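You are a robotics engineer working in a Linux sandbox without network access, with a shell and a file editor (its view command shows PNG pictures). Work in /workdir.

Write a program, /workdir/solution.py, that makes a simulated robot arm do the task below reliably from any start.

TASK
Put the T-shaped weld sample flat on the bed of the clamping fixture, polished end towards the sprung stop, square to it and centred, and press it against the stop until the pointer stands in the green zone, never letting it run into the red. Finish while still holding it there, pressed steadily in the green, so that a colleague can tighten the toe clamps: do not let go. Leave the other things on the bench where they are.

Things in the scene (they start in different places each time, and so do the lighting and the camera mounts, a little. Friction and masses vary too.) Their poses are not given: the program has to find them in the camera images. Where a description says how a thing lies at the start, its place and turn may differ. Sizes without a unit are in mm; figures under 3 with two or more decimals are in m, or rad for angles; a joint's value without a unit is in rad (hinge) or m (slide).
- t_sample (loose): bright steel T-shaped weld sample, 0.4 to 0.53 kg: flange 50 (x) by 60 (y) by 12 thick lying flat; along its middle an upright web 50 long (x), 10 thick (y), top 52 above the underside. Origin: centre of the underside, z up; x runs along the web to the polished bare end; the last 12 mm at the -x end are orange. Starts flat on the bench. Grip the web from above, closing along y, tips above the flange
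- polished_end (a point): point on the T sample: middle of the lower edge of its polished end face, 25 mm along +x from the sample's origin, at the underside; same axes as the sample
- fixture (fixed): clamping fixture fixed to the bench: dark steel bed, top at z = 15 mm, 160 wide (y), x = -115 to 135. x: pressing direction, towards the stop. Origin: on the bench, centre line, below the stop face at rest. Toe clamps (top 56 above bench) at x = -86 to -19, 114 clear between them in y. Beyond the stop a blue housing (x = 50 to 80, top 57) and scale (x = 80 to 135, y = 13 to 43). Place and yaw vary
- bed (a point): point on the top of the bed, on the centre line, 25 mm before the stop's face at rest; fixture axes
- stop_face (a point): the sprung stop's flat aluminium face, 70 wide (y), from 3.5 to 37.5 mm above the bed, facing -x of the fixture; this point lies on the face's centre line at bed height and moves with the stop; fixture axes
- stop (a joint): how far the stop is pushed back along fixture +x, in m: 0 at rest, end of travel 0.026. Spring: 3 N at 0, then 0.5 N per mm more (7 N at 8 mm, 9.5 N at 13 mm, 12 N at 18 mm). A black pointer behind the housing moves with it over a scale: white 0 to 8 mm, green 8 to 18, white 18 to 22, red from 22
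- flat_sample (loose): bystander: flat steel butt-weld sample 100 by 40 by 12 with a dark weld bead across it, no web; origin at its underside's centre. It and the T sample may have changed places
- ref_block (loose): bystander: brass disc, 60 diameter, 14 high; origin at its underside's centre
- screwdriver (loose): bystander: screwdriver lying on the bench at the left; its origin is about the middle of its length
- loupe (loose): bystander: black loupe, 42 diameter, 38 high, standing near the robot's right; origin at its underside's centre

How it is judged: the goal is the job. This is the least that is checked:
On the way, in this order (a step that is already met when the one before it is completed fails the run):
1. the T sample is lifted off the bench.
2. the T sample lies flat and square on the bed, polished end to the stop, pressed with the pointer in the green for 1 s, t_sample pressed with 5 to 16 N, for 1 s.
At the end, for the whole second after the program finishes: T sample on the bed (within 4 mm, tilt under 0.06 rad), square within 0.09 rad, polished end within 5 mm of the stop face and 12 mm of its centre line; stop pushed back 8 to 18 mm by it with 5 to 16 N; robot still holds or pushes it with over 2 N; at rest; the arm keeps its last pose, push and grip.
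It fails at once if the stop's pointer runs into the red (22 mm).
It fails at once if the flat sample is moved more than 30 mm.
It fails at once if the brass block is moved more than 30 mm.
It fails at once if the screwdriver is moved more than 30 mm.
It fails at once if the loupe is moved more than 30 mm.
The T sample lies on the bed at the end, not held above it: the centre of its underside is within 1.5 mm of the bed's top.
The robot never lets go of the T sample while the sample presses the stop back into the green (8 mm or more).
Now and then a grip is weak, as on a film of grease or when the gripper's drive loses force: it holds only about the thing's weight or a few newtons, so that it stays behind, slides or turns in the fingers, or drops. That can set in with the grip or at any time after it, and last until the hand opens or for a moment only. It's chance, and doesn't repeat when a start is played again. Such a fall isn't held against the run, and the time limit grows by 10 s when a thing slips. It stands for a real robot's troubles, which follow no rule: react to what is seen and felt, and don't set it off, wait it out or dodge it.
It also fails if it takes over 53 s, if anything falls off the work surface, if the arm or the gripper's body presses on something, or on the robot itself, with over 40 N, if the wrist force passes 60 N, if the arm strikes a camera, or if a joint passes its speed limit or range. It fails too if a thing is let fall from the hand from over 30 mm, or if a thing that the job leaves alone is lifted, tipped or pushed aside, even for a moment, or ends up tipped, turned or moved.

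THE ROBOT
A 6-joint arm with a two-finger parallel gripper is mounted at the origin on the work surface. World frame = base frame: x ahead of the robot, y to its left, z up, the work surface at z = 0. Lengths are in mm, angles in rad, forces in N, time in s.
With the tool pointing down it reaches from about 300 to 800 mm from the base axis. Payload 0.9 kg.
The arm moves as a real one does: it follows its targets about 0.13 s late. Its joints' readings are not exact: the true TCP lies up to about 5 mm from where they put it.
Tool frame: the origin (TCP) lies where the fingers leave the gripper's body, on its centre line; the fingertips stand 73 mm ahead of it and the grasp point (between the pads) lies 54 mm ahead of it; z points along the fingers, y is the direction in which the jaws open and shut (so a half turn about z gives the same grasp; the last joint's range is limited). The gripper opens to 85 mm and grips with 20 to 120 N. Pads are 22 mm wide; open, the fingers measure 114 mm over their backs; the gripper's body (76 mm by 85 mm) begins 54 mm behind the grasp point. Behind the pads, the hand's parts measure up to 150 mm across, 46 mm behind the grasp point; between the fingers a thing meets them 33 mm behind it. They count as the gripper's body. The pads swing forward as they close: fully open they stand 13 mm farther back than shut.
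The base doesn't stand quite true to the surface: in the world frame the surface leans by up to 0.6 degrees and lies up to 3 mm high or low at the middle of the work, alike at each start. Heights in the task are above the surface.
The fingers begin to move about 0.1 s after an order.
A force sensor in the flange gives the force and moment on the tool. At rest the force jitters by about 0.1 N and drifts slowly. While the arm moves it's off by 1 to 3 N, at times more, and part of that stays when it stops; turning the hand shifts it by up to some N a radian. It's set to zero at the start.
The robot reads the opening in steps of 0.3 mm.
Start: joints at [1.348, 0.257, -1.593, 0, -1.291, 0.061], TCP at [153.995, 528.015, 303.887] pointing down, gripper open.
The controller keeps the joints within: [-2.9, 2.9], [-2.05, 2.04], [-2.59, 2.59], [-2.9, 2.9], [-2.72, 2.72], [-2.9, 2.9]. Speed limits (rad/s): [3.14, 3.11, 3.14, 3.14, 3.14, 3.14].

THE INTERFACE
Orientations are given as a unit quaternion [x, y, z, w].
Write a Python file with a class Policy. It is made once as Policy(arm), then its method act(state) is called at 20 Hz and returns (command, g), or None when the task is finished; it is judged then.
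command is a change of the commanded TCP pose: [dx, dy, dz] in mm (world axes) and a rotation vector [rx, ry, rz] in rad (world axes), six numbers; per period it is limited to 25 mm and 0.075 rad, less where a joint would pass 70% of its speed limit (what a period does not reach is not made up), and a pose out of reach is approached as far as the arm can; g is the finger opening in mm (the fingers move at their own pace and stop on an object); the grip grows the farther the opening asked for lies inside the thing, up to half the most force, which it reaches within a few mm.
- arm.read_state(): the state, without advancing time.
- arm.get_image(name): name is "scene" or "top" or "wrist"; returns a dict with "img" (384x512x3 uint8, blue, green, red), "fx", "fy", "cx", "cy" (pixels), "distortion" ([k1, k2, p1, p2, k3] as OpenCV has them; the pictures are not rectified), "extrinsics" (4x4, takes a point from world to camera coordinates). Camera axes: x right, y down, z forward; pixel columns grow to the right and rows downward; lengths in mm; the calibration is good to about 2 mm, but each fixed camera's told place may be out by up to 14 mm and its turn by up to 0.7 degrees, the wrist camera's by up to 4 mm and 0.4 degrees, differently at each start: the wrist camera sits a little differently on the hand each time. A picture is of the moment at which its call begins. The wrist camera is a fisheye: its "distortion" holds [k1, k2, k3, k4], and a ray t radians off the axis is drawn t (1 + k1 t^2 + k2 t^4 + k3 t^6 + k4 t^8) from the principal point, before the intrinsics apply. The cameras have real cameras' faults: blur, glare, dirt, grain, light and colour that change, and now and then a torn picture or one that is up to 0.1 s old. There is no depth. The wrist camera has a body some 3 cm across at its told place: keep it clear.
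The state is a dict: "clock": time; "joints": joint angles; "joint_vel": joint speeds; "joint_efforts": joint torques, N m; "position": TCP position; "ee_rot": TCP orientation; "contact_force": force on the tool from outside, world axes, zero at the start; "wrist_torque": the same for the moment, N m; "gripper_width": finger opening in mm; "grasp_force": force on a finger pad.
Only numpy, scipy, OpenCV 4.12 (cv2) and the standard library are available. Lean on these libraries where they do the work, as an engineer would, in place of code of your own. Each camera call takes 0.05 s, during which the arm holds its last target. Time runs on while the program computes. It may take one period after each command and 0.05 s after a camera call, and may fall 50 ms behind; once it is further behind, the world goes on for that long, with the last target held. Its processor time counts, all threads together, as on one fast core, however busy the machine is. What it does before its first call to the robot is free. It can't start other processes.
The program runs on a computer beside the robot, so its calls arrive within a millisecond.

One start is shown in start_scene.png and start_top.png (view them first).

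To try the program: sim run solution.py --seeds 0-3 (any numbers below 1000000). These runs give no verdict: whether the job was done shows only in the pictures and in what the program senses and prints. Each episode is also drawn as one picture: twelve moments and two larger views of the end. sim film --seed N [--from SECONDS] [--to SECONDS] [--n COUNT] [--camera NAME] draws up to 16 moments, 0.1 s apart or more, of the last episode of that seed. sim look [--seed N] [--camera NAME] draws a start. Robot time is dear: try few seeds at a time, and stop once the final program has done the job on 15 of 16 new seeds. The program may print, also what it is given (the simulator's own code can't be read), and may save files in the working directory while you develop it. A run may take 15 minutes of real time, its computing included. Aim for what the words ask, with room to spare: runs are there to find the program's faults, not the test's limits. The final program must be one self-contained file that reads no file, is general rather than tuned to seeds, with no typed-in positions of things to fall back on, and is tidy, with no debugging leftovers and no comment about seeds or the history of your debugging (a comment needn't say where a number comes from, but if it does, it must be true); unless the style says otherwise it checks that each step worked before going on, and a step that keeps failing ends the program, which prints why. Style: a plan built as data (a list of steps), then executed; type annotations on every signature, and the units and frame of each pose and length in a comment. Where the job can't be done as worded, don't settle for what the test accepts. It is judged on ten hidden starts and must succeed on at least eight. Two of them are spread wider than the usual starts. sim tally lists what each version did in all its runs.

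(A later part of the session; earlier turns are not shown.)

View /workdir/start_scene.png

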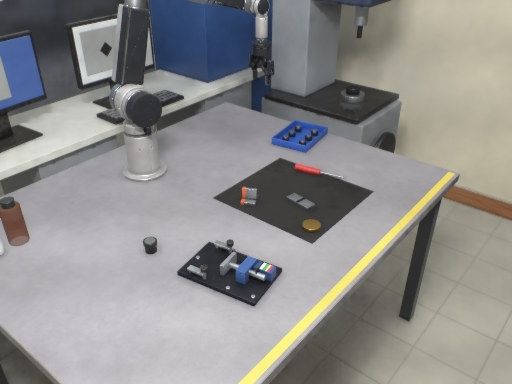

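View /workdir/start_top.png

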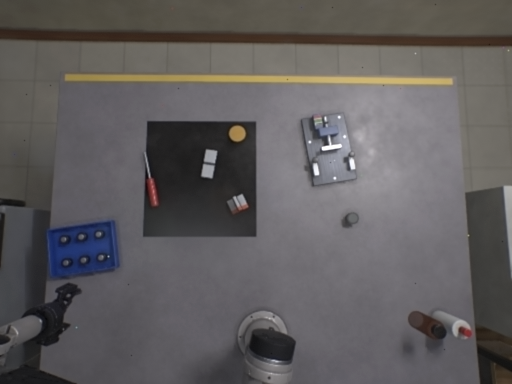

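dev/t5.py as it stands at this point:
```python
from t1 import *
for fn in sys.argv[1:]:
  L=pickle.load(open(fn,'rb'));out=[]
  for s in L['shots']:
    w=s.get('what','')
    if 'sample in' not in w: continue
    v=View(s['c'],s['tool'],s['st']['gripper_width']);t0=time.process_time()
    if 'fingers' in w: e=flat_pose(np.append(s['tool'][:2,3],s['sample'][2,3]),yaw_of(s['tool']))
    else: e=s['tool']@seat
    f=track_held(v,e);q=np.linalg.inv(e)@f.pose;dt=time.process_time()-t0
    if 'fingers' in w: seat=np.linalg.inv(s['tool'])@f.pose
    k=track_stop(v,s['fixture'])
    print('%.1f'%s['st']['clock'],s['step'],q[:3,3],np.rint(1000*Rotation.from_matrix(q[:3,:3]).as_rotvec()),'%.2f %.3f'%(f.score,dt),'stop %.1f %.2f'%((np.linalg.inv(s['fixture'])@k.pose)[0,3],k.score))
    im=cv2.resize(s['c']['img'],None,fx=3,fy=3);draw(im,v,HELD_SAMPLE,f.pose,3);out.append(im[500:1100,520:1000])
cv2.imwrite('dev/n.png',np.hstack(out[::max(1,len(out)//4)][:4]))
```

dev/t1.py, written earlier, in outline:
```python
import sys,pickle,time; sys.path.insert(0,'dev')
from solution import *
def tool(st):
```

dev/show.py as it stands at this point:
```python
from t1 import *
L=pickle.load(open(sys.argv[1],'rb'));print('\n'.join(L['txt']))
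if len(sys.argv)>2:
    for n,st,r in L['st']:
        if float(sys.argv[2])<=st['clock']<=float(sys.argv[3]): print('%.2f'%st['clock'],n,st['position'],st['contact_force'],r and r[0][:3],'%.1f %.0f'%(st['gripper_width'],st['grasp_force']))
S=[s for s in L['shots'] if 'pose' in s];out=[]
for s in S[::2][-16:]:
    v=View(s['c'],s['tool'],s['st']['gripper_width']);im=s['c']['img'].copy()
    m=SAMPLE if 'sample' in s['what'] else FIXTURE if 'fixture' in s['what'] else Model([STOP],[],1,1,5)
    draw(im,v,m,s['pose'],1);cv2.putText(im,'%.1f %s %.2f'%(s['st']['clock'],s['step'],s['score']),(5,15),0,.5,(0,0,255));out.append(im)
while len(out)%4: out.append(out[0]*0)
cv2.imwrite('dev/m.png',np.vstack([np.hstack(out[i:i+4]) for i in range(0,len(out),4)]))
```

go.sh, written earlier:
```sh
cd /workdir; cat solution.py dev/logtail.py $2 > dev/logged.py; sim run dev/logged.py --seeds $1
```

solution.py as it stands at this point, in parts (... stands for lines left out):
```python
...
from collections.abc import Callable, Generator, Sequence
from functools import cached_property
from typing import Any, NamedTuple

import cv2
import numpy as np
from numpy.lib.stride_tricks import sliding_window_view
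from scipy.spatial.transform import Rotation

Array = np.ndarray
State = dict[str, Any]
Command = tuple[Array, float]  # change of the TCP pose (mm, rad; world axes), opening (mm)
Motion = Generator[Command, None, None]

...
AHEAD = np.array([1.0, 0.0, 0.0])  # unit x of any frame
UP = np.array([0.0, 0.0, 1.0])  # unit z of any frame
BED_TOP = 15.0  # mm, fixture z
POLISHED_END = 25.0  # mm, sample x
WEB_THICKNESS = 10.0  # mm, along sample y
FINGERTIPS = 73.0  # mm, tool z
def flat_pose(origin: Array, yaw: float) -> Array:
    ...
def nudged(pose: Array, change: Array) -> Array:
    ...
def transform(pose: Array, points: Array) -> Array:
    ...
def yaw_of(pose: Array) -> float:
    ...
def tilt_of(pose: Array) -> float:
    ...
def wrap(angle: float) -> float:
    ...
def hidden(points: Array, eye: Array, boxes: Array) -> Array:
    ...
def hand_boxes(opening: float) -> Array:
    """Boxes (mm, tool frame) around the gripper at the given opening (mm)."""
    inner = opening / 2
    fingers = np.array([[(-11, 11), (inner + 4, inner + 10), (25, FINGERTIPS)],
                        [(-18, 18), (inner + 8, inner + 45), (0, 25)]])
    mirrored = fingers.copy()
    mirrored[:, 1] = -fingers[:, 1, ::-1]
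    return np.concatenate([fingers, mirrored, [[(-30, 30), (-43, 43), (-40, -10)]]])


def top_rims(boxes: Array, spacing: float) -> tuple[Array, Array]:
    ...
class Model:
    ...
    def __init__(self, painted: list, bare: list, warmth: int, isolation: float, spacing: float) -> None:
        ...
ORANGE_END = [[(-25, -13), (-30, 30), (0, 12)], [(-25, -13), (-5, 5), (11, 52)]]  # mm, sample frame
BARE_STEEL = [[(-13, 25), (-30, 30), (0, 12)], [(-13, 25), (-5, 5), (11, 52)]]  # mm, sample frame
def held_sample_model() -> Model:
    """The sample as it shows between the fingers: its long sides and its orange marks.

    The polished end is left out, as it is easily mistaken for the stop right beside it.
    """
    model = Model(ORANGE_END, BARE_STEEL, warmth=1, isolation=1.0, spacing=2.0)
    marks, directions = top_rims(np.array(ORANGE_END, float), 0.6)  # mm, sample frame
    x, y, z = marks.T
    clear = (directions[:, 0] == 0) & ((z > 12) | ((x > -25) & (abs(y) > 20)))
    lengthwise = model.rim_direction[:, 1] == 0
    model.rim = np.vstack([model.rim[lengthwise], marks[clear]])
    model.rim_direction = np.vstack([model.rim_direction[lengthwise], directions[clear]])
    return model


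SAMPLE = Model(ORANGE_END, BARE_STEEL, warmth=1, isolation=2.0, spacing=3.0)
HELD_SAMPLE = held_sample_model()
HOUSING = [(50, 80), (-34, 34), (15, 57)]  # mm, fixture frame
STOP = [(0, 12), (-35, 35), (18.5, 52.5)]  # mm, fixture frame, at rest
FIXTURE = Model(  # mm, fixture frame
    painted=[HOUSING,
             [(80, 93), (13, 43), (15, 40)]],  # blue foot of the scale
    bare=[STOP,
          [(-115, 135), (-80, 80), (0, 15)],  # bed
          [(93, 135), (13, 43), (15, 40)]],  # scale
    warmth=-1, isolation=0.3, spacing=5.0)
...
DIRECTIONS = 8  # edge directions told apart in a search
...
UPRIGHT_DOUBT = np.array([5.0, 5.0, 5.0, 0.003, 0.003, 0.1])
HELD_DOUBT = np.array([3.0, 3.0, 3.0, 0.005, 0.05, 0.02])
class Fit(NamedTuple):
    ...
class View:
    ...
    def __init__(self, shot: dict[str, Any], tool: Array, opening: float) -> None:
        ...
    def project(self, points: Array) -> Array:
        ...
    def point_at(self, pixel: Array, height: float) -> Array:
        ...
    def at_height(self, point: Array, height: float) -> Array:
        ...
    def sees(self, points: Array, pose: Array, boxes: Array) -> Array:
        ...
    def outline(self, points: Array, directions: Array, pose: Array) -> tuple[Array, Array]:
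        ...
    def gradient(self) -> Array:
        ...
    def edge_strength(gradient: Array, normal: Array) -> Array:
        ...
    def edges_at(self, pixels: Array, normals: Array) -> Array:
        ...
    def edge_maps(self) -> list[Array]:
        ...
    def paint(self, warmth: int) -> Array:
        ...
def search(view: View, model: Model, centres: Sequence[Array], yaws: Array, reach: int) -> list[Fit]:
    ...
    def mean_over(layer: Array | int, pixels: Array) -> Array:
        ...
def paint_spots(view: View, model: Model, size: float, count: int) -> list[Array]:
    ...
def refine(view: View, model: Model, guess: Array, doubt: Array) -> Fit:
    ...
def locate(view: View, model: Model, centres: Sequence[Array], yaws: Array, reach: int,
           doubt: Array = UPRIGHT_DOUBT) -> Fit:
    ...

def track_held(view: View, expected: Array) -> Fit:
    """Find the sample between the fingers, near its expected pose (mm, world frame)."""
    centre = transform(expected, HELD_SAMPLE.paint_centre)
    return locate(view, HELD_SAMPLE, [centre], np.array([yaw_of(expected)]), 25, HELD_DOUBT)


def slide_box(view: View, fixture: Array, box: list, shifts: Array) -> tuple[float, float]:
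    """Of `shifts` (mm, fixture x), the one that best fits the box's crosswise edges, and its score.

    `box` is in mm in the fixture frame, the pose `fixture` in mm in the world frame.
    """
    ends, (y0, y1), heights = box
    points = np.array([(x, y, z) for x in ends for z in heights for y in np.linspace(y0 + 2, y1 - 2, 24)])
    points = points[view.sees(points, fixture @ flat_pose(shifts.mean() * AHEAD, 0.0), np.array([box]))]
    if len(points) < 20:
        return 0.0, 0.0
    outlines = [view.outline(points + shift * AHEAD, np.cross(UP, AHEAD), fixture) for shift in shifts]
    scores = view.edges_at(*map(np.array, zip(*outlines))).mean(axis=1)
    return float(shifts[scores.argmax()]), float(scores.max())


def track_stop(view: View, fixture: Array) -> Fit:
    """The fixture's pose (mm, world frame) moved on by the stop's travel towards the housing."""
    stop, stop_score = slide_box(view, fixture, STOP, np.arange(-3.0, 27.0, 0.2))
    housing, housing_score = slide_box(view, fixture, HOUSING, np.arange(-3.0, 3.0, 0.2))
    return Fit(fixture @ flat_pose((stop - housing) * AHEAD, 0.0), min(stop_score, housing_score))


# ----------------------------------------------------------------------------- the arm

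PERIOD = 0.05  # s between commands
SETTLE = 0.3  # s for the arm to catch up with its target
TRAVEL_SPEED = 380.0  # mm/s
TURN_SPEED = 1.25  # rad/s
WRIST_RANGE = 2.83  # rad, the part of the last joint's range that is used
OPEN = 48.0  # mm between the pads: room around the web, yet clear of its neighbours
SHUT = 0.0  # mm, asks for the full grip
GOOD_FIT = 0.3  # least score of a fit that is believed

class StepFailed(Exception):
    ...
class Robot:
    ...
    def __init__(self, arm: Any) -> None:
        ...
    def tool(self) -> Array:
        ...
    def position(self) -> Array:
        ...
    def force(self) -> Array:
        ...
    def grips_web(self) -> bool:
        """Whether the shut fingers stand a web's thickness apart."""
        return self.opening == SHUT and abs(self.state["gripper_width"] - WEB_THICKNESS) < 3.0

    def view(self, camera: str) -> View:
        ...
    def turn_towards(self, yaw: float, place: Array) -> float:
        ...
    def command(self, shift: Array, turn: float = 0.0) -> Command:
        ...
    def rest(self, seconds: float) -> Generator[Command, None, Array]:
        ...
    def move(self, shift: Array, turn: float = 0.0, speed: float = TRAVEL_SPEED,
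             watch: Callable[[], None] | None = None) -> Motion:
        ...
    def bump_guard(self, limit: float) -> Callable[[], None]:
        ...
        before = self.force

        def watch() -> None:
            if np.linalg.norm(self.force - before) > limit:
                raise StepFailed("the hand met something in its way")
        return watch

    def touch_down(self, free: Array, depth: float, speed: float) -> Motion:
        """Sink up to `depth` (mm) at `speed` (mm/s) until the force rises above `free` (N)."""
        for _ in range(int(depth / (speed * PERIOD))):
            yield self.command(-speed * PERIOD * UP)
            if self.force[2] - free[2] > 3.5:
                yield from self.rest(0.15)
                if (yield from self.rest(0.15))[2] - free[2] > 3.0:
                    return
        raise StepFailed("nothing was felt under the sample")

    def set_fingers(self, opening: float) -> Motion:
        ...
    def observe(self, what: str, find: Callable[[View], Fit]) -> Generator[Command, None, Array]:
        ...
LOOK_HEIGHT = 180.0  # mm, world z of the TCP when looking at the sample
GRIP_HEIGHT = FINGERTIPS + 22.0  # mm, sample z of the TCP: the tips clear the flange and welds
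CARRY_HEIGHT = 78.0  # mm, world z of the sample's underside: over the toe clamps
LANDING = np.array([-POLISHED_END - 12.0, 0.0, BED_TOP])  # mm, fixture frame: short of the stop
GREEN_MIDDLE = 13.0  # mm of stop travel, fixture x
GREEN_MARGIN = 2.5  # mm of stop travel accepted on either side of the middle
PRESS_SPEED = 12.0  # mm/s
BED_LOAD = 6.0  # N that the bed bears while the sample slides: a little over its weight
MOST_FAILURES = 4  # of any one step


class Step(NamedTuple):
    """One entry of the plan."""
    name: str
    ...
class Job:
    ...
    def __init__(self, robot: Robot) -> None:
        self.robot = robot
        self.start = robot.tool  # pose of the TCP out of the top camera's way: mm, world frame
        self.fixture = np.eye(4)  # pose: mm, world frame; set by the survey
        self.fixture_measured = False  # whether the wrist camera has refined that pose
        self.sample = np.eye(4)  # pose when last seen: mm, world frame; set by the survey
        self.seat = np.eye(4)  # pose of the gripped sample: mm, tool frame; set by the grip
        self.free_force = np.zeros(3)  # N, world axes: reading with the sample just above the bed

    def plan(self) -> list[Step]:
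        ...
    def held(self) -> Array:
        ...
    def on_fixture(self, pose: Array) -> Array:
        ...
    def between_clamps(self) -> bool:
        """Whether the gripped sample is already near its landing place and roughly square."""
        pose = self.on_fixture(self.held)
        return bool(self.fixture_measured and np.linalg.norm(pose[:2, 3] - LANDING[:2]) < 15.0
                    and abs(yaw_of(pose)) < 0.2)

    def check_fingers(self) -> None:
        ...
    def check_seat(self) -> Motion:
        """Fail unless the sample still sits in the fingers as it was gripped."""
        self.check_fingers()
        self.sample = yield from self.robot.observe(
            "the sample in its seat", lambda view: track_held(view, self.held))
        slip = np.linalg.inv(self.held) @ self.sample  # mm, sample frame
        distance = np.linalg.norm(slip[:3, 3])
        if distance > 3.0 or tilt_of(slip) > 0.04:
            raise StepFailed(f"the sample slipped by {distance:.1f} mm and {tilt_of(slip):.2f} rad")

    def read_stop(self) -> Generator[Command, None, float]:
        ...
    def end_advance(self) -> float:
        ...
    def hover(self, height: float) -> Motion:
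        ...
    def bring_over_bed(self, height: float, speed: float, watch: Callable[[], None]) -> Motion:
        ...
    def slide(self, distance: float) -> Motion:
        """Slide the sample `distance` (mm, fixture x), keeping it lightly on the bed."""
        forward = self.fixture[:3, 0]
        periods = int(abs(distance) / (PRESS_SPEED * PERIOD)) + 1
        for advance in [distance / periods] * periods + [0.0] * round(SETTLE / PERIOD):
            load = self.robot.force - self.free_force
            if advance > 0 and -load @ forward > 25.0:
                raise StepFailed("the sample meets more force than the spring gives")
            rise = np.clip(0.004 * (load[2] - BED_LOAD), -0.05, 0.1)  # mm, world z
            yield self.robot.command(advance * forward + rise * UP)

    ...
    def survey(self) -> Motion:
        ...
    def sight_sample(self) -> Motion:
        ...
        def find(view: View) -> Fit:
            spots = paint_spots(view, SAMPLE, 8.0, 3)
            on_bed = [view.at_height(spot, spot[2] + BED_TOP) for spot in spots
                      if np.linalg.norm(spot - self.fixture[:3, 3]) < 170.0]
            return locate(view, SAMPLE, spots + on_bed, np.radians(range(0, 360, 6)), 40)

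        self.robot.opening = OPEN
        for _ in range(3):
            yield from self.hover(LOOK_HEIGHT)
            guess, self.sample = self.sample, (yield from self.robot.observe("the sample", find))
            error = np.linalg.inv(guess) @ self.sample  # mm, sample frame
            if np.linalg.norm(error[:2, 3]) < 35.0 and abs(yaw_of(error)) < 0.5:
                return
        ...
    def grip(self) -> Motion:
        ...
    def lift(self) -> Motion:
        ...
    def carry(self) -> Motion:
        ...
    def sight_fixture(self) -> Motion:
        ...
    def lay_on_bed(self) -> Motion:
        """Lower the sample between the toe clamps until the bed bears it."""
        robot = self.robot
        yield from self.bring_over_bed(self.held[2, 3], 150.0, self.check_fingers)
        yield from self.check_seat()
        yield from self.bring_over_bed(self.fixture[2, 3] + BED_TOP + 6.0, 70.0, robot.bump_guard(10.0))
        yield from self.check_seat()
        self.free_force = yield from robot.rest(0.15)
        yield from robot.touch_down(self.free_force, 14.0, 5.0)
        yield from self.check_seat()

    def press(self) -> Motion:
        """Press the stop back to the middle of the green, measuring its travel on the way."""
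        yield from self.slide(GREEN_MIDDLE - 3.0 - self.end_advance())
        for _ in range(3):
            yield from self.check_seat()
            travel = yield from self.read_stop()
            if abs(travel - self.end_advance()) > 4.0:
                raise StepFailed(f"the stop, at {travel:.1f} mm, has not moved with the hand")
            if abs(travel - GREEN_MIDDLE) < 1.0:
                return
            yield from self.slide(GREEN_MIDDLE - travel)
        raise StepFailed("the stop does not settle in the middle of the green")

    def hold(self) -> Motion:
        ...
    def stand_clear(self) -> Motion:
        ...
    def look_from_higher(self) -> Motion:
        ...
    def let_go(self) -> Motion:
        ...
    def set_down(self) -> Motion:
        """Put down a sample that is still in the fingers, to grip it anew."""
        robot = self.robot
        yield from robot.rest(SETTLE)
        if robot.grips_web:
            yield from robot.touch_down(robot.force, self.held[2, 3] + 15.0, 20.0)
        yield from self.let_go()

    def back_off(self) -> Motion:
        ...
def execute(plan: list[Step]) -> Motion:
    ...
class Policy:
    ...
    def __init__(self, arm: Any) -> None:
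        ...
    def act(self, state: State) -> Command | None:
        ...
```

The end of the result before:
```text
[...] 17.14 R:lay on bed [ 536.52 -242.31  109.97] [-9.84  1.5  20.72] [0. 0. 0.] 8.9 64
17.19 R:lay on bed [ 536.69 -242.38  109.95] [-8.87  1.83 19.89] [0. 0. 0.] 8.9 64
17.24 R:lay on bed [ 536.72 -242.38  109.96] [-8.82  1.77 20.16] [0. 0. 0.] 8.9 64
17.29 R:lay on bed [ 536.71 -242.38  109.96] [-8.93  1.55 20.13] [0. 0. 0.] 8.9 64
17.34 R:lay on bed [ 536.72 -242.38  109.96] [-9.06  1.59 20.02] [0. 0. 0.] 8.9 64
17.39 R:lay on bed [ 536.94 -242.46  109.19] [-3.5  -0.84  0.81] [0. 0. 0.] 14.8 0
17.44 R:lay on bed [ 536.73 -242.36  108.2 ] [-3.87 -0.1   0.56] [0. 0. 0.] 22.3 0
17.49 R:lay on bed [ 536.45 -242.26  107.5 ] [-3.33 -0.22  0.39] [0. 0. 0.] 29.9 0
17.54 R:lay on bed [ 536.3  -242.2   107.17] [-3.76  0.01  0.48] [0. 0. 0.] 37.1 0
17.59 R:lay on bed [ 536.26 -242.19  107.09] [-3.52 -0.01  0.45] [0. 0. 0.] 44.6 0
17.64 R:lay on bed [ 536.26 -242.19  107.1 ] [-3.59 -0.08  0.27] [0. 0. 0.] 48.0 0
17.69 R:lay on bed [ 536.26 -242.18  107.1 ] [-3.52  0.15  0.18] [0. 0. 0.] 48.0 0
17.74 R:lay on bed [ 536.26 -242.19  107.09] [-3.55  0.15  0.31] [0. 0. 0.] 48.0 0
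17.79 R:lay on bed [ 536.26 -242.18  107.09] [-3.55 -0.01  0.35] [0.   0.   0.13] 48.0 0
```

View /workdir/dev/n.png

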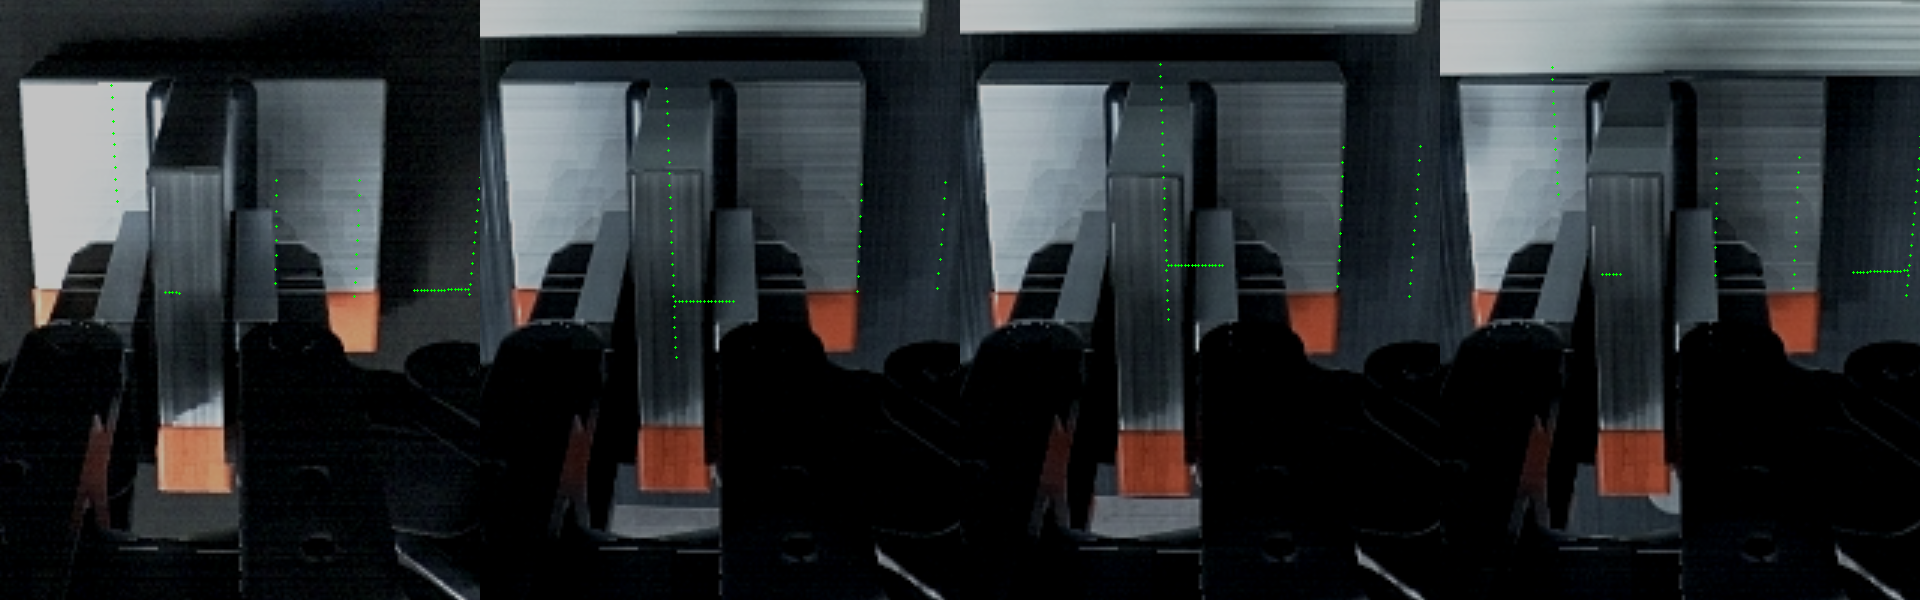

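```bash
cd /workdir; python3 - <<'E'
s=open('solution.py').read()
s=s.replace("    return np.concatenate([fingers, mirrored, [[(-30, 30), (-43, 43), (-40, -10)]]])","    return np.concatenate([fingers, mirrored])")
s=s.replace("around the gripper at the given opening (mm).","within the fingers at the given opening (mm).")
s=s.replace("(abs(y) > 20)","(abs(y) > 23)")
s=s.replace('''directions[clear]])
''','''directions[clear]])
    model.on_paint = top_rims(np.array([[(-24, -14), (-4, 4), (52, 52)]]), 2.0)[0]
    model.off_paint = top_rims(np.array([[(-11, -5), (-4, 4), (52, 52)]]), 2.0)[0]
    model.paint_boxes = np.empty((0, 3, 2))
    model.paint_centre = model.on_paint.mean(axis=0)
''')
open('solution.py','w').write(s)
E
python3 dev/t5.py dev/logs/99063.pkl
cat > dev/t6.py <<'E'
from t1 import *
from scipy.signal import find_peaks
L=pickle.load(open(sys.argv[1],'rb'));out=[]
for t in map(float,sys.argv[2:]):
    s=min(L['shots'],key=lambda s:abs(s['st']['clock']-t));v=View(s['c'],s['tool'],9);F=L['shots'][-1]['fixture']
    im=cv2.resize(s['c']['img'],None,fx=4,fy=4,interpolation=cv2.INTER_CUBIC);print(t,transform(np.linalg.inv(F),v.camera[:3,3]))
    for x,z in [(0,52.5),(12,52.5),(12,18.5),(50,57),(50,15),(80,57)]:
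        P=np.array([(x,y,z) for y in np.linspace(-30,30,24)]);sh=np.arange(-6,6,.1)
        sc=np.array([v.edges_at(*[a[None] for a in v.outline(P+d*AHEAD,np.array([0,1.,0]),F)]).mean() for d in sh]);pk=find_peaks(sc,.2,prominence=.05)[0]
        print('  ',x,z,sh[pk],sc[pk])
        for p in v.project(transform(F,P)): cv2.circle(im,np.rint((p+.5)*4).astype(int).tolist(),1,(0,255,0),-1)
    out.append(im[:850,620:1400])
cv2.imwrite('dev/o.png',np.hstack(out))
E
python3 dev/t6.py dev/logs/99063.pkl 12.9 16.4
```

View /workdir/dev/o.png

```text
6.5 grip [-0.38  2.33 -1.74] [-1. -4. -4.] 0.73 0.064 stop 0.0 0.00
6.7 grip [-0.27  2.31 -1.69] [ 0. -6. -6.] 0.72 0.029 stop 0.0 0.00
7.6 lift [-0.02  0.15 -0.01] [2. 0. 1.] 0.73 0.029 stop 0.0 0.00
7.7 lift [-0.04  0.15 -0.07] [ 1. -0.  2.] 0.72 0.032 stop 0.0 0.00
9.1 lift [-0.28  0.24 -0.53] [ 3. -3.  1.] 0.73 0.027 stop -2.8 0.00
9.2 lift [-0.34  0.24 -0.63] [ 1. -4.  2.] 0.72 0.029 stop -2.8 0.00
12.8 lay on bed [-1.02  0.29 -1.82] [-3. -3.  7.] 0.69 0.027 stop -0.2 0.61
12.9 lay on bed [-1.03  0.29 -1.87] [-2. -2.  7.] 0.69 0.033 stop -0.2 0.60
14.7 lay on bed [-0.35  0.14 -0.75] [ 2. -4. -1.] 0.74 0.029 stop -2.4 0.58
14.8 lay on bed [-0.39  0.13 -0.69] [ 2. -1. -2.] 0.74 0.031 stop -2.2 0.59
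16.3 lay on bed [-0.29  0.08 -0.73] [ 1. -6. -0.] 0.72 0.031 stop -2.2 0.58
16.4 lay on bed [-0.4   0.05 -0.65] [ 2. -1. -0.] 0.71 0.028 stop -2.2 0.59
23.0 grip [-0.58  2.37 -1.39] [ 0. -8. -3.] 0.75 0.030 stop -2.0 0.57
23.1 grip [-0.54  2.37 -1.29] [ 1. -7. -5.] 0.75 0.030 stop -2.0 0.58
23.2 grip [-0.58  2.37 -1.38] [ 1. -8. -4.] 0.75 0.030 stop -2.0 0.57
24.2 lift [0.08 0.11 0.2 ] [-1. -3.  1.] 0.70 0.030 stop -2.2 0.56
24.3 lift [0.06 0.1  0.16] [-1. -1.  1.] 0.71 0.032 stop -2.2 0.57
24.4 lift [0.   0.09 0.09] [-1.  0.  1.] 0.72 0.030 stop -2.2 0.57
24.5 lift [0.02 0.1  0.07] [-0. -0.  1.] 0.73 0.031 stop -2.2 0.56
31.7 grip [-0.37  2.4  -1.25] [ 1. -9. -3.] 0.75 0.031 stop -2.2 0.57
31.8 grip [-0.41  2.4  -1.27] [ 2. -8. -4.] 0.76 0.030 stop -2.2 0.56
32.7 lift [-0.04  0.07 -0.13] [-3. -3.  3.] 0.76 0.030 stop -2.2 0.56
32.8 lift [-0.05  0.08 -0.12] [-2. -3.  2.] 0.75 0.030 stop -2.4 0.58
39.9 grip [-0.42  2.34 -1.29] [ 0. -8. -4.] 0.75 0.030 stop -0.8 0.57
40.0 grip [-0.43  2.34 -1.32] [ 0. -9. -4.] 0.75 0.031 stop -0.8 0.57
41.0 lift [0.11 0.16 0.18] [-0. -1.  2.] 0.77 0.030 stop -2.2 0.57
41.1 lift [0.12 0.16 0.19] [ 0. -1.  2.] 0.77 0.031 stop -1.8 0.56
48.1 grip [-0.43  2.32 -1.44] [  1. -10.  -3.] 0.74 0.031 stop -2.0 0.56
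48.2 grip [-0.41  2.34 -1.42] [  1. -10.  -3.] 0.74 0.033 stop -2.2 0.57
49.2 lift [0.08 0.14 0.08] [-1. -1.  1.] 0.76 0.030 stop -2.2 0.57
49.3 lift [0.12 0.15 0.13] [-0. -1.  1.] 0.75 0.032 stop -2.2 0.57
49.4 lift [0.1  0.15 0.08] [ 1. -1. -0.] 0.74 0.030 stop -0.6 0.55
50.6 lay on bed [-0.18  0.15 -0.76] [ 2. -4. -4.] 0.75 0.031 stop -2.4 0.58
50.7 lay on bed [-0.21  0.13 -0.82] [-2. -4. -3.] 0.74 0.031 stop -2.2 0.57
50.8 lay on bed [-0.28  0.12 -0.88] [-1. -4. -2.] 0.73 0.031 stop -2.2 0.57
12.9 [ 32.44  -7.84 248.95]
   0 52.5 [0.7 4.4] [0.88 0.25]
   12 52.5 [-3.3 -2.5 -0.7  2.7] [0.28 0.29 0.91 0.54]
   12 18.5 [-4.4 -0.3  4.1] [0.91 0.56 0.28]
   50 57 [-1.3 -0.   1.8] [0.46 0.62 0.74]
   50 15 [-5.3 -3.2  0.7  4.3] [0.21 0.22 0.48 0.63]
   80 57 [-0.5] [0.81]
16.4 [ 33.32  -7.43 183.91]
   0 52.5 [-5.  -3.2 -1.9 -0.   4. ] [0.59 0.24 0.71 0.93 0.31]
   12 52.5 [-4.8 -3.8 -2.3 -1.   1.6  3.9] [0.22 0.28 0.37 0.87 0.34 0.52]
   12 18.5 [-3.6 -0.6  1.6  3.8] [0.33 0.55 0.2  0.28]
   50 57 [-3.1 -0.6  0.3  1.8] [0.44 0.55 0.62 0.76]
   50 15 [-3.   1.2] [0.29 0.49]
   80 57 [] []
```

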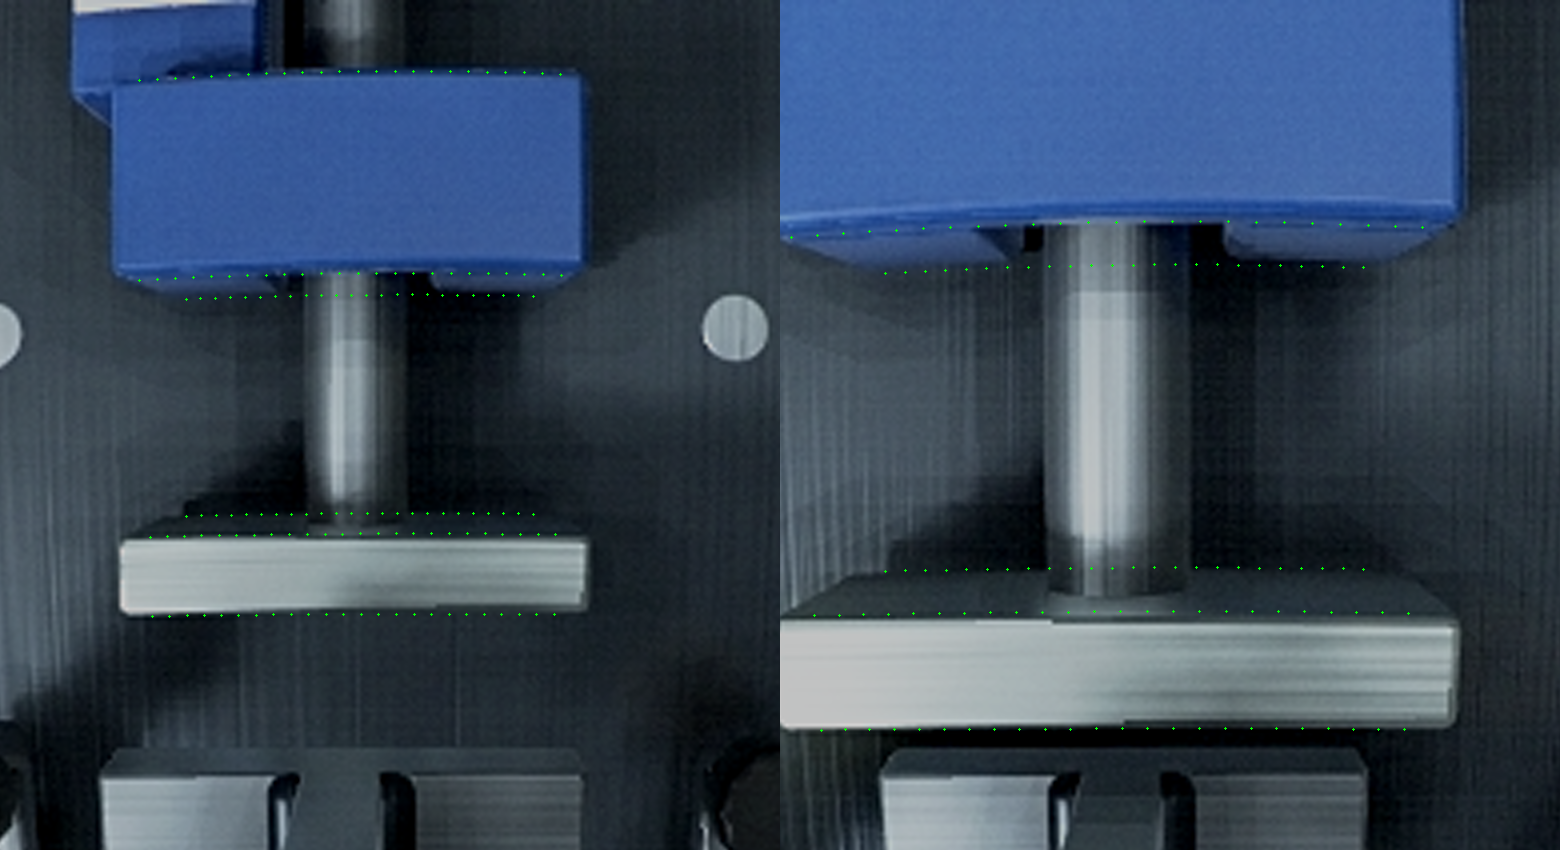

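```bash
cd /workdir; python3 - <<'E'
s=open('solution.py').read()
def rep(a,b):
    global s
    assert s.count(a)==1,(s.count(a),a); s=s.replace(a,b)
a=s.index("def slide_box"); b=s.index("# ----------------------------------------------------------------------------- the arm")
s=s[:a]+'''def track_stop(view: View, fixture: Array) -> Fit:
    """The fixture's pose (mm, world frame) moved along its x by the stop's travel."""
    (front, back), (right, left), (bottom, top) = STOP
    points = np.array([(x, y, z) for x, z in [(front, top), (back, top), (back, bottom)]
                       for y in np.linspace(right + 2, left - 2, 24)])  # mm, fixture frame
    travels = np.arange(-5.0, 27.0, 0.1)  # mm, fixture x
    outlines = [view.outline(points + travel * AHEAD, np.cross(UP, AHEAD), fixture) for travel in travels]
    strength = view.edges_at(*map(np.array, zip(*outlines)))
    scores = np.sqrt(gaussian_filter1d((strength ** 2).mean(axis=1), 2.0))
    return Fit(fixture @ flat_pose(travels[scores.argmax()] * AHEAD, 0.0), float(scores.max()))


'''+s[b:]
rep("from scipy.spatial","from scipy.ndimage import gaussian_filter1d\nfrom scipy.spatial")
rep("STOP = [(0, 12), (-35, 35), (18.5, 52.5)]  # mm, fixture frame, at rest","STOP = [(0.3, 11.3), (-35, 35), (18.5, 52.5)]  # mm, fixture frame: at rest, less its bevels")
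rep('''    def touch_down(self, free: Array, depth: float, speed: float) -> Motion:
        """Sink up to `depth` (mm) at `speed` (mm/s) until the force rises above `free` (N)."""''','''    def touch_down(self, free: Array, depth: float, speed: float) -> Generator[Command, None, bool]:
        """Sink up to `depth` (mm, world z) at `speed` (mm/s); returns whether a support was felt.

        `free` is the force reading without support (N, world axes).
        """''')
rep('''                    return
        raise StepFailed("nothing was felt under the sample")''','''                    return True
        return False''')
rep('''        yield from robot.touch_down(self.free_force, 14.0, 5.0)
        yield from self.check_seat()
''','''        if not (yield from robot.touch_down(self.free_force, 14.0, 5.0)):
            raise StepFailed("the bed was not felt under the sample")
        yield from self.check_seat()
''')
rep('''        yield from self.slide(GREEN_MIDDLE - 3.0''','''        at_rest = yield from self.read_stop()
        if abs(at_rest) > 4.0:
            raise StepFailed("the stop does not show at its place of rest")
        self.fixture = self.fixture @ flat_pose(at_rest * AHEAD, 0.0)
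        yield from self.slide(GREEN_MIDDLE - 3.0''')
rep('''        if robot.grips_web:
            yield from robot.touch_down(robot.force, self.held[2, 3] + 15.0, 20.0)''','''        if robot.state["gripper_width"] > WEB_THICKNESS / 3:
            yield from robot.touch_down(robot.force, self.held[2, 3] - self.support, 20.0)''')
rep('''        self.free_force = np.zeros(3)''','''        self.support = 0.0  # mm, world z of the surface below the gripped sample
        self.free_force = np.zeros(3)''')
rep('''@ self.sample

    def lift''','''@ self.sample
        self.support = self.sample[2, 3]

    def lift''')
rep('''        yield from self.bring_over_bed(self.held[2, 3], 150.0''','''        self.support = self.fixture[2, 3] + BED_TOP
        yield from self.bring_over_bed(self.held[2, 3], 150.0''')
rep("self.fixture[2, 3] + BED_TOP + 6.0","self.support + 6.0")
rep("distance > 3.0 or","distance > 4.0 or")
rep("- WEB_THICKNESS) < 3.0","- WEB_THICKNESS) < 3.5")
rep("LANDING[:2]) < 15.0","LANDING[:2]) < 18.0")
rep("0.004 * (load","0.012 * (load");rep("BED_LOAD = 6.0","BED_LOAD = 7.0")
open('solution.py','w').write(s)
E
python3 dev/t5.py dev/logs/99063.pkl | awk '{printf "%s/%s ",$(NF-1),$NF}'; echo; mv dev/logs/99063.pkl dev/first.pkl; bash dev/go.sh 0;  bash dev/go.sh 3; for f in $(ls -t dev/logs/*|head -2); do python3 dev/show.py $f; done
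```

View /workdir/dev/m.png

```text
-5.0/0.00 -5.0/0.00 -5.0/0.00 -5.0/0.00 -5.0/0.00 -5.0/0.00 0.2/0.81 0.3/0.81 -0.1/0.80 -0.1/0.81 -0.2/0.79 -0.2/0.79 -0.2/0.80 -0.1/0.80 -0.2/0.80 -0.1/0.81 -0.1/0.80 -0.1/0.80 -0.1/0.81 0.1/0.79 0.0/0.79 -0.1/0.80 -0.1/0.81 0.0/0.77 0.0/0.77 -0.1/0.82 -0.1/0.82 0.2/0.75 0.2/0.75 0.0/0.78 0.0/0.78 0.0/0.78 0.0/0.81 0.0/0.81 0.0/0.81 
seed 0: ran (23.88 s, 1.28 s of it while the program computed)
  peaks (forces smoothed over 0.04 s; joint_speed as a share of its limit): {'wrist_N': 14.86, 'joint_speed': 0.27}
  printed:
    dev/logs/73646.pkl
    Holding the sample against the stop: 12.6 mm, 10.4 N.
    end [-13.45  -0.09  16.72] [-1. 11.  4.] Fz 9.0
seed 0 drawn, picture: /workdir/pics/film_4_0.png
1 run
seed 3: ran (25.19 s, 1.49 s of it while the program computed)
  peaks (forces smoothed over 0.04 s; joint_speed as a share of its limit): {'wrist_N': 14.23, 'joint_speed': 0.53}
  printed:
    dev/logs/94949.pkl
    Holding the sample against the stop: 12.7 mm, 10.8 N.
    end [-13.85  -0.07  15.18] [-8.  5.  1.] Fz 9.2
seed 3 drawn, picture: /workdir/pics/film_5_3.png
1 run
4.08 sight sample: the sample [0.81, 0.8] [ 5.04 -4.07 -1.45] mrad [ 2.  2. 35.] F [-2.78 -0.16 -0.81] w 48.0 g 0
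7.03 grip: the sample in the fingers [0.75, 0.75] [-0.5  -0.05 -1.95] mrad [ -3. -23. -81.] F [-1.85 -0.22  6.54] w 8.9 g 62
8.07 lift: the sample in its seat [0.74, 0.74] [ 0.65  0.05 -0.67] mrad [-2. -3. -3.] F [-1.8  -0.78 -5.51] w 8.9 g 60
9.53 lift: the sample in its seat [0.72, 0.72] [-0.11 -0.08 -1.1 ] mrad [-3. -5. -5.] F [-1.99 -0.81 -5.45] w 8.9 g 60
13.14 sight fixture: the fixture [0.62, 0.62] [-2.06  8.97 -2.67] mrad [-1. -1.  1.] F [-0.01 -1.05 -5.7 ] w 8.9 g 60
13.99 lay on bed: the sample in its seat [0.74, 0.74] [-0.75 -0.23 -0.53] mrad [-2. 27.  9.] F [ 0.3  -1.91 -5.16] w 8.9 g 60
15.84 lay on bed: the sample in its seat [0.72, 0.72] [-0.5  -0.23 -0.76] mrad [-5. 20.  2.] F [ 0.52 -1.87 -5.19] w 8.9 g 60
17.59 lay on bed: the sample in its seat [0.72, 0.72] [-0.69 -0.31 -0.9 ] mrad [-7. 21.  2.] F [-1.91  2.1  10.92] w 8.9 g 61
17.79 press: the stop [0.8, 0.8] [-0.1  0.   0. ] mrad [ 0.  0. -0.] F [-2.13  2.29 10.97] w 8.9 g 61
20.09 press: the sample in its seat [0.67, 0.67] [-0.64 -0.46 -1.14] mrad [-10.  15.   4.] F [-8.15 -1.01 10.72] w 8.9 g 61
20.29 press: the stop [0.76, 0.76] [6.4 0.  0. ] mrad [ 0.  0. -0.] F [-8.14 -1.13 10.4 ] w 8.9 g 61
21.34 press: the sample in its seat [0.66, 0.66] [-0.74 -0.46 -1.2 ] mrad [-9. 16.  3.] F [-10.48  -1.67   9.25] w 8.9 g 61
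21.54 press: the stop [0.76, 0.76] [11.6  0.   0. ] mrad [ 0.  0. -0.] F [-10.81  -1.61   9.3 ] w 8.9 g 61
22.19 press: the sample in its seat [0.66, 0.66] [-0.75 -0.46 -1.2 ] mrad [-10.  17.   3.] F [-11.02  -1.38   9.44] w 8.9 g 61
22.39 press: the stop [0.77, 0.77] [12.7  0.   0. ] mrad [ 0.  0. -0.] F [-10.92  -1.54   9.21] w 8.9 g 61
23.59 hold: the sample in its seat [0.66, 0.65] [-0.74 -0.46 -1.19] mrad [-9. 17.  3.] F [-10.76  -1.35   9.24] w 8.9 g 61
23.79 hold: the stop [0.77, 0.76] [12.7  0.   0. ] mrad [ 0.  0. -0.] F [-10.92  -1.38   9.24] w 8.9 g 61
3.72 sight sample: the sample [0.63, 0.62] [-5.3   9.1  -0.96] mrad [ 2.  2. 21.] F [-2.44  0.61 -0.49] w 48.0 g 0
6.67 grip: the sample in the fingers [0.73, 0.74] [-1.73 -1.66 -3.16] mrad [-2. 11.  2.] F [-4.01 -0.64 11.35] w 8.9 g 63
7.72 lift: the sample in its seat [0.73, 0.73] [ 0.01  0.48 -0.42] mrad [1. 0. 2.] F [-1.17  0.7  -5.3 ] w 8.9 g 60
9.17 lift: the sample in its seat [0.74, 0.74] [-0.02  0.26 -0.43] mrad [ 0. -0.  0.] F [-1.82  0.36 -4.87] w 8.9 g 60
11.88 sight fixture: the fixture [0.59, 0.6] [-9.05 -4.81 -2.55] mrad [-0. -0. 13.] F [ 4.34 -6.55 -4.66] w 8.9 g 60
12.73 lay on bed: the sample in its seat [0.7, 0.7] [ 0.08  0.13 -0.86] mrad [ 3. -6.  5.] F [ 4.47 -6.23 -4.57] w 8.9 g 60
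14.58 lay on bed: the sample in its seat [0.69, 0.68] [-0.1  -0.28 -1.11] mrad [ -2. -20.   3.] F [ 4.34 -6.66 -4.46] w 8.9 g 60
16.33 lay on bed: the sample in its seat [0.72, 0.72] [ 0.35 -0.03 -0.52] mrad [ -1. -10.   0.] F [-1.76  1.7  10.33] w 8.9 g 62
16.53 press: the stop [0.76, 0.76] [-0.1  0.   0. ] mrad [ 0.  0. -0.] F [-1.89  1.7  10.4 ] w 8.9 g 62
18.83 press: the sample in its seat [0.66, 0.66] [ 0.48 -0.05 -0.17] mrad [ -2. -16.   1.] F [-8.34  2.12 11.29] w 8.9 g 62
19.03 press: the stop [0.68, 0.68] [7.2 0.  0. ] mrad [ 0.  0. -0.] F [-8.24  1.91 10.98] w 8.9 g 62
20.03 press: the sample in its seat [0.66, 0.68] [ 0.45 -0.05 -0.11] mrad [ -1. -12.   2.] F [-10.02   3.37  10.29] w 8.9 g 62
20.23 press: the stop [0.68, 0.69] [11.8  0.   0. ] mrad [ 0.  0. -0.] F [-9.97  3.38 10.19] w 8.9 g 62
20.88 press: the sample in its seat [0.69, 0.69] [ 0.4  -0.05 -0.15] mrad [-1. -9.  2.] F [-10.02   3.04   9.17] w 8.9 g 62
21.08 press: the stop [0.69, 0.69] [12.6  0.   0. ] mrad [ 0.  0. -0.] F [-10.     2.99   8.92] w 8.9 g 62
22.28 hold: the sample in its seat [0.68, 0.64] [ 0.45 -0.05 -0.08] mrad [ -2. -12.   3.] F [-9.8   3.18  8.95] w 8.9 g 62
22.48 hold: the stop [0.69, 0.69] [12.6  0.   0. ] mrad [ 0.  0. -0.] F [-9.92  3.03  9.11] w 8.9 g 62
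```

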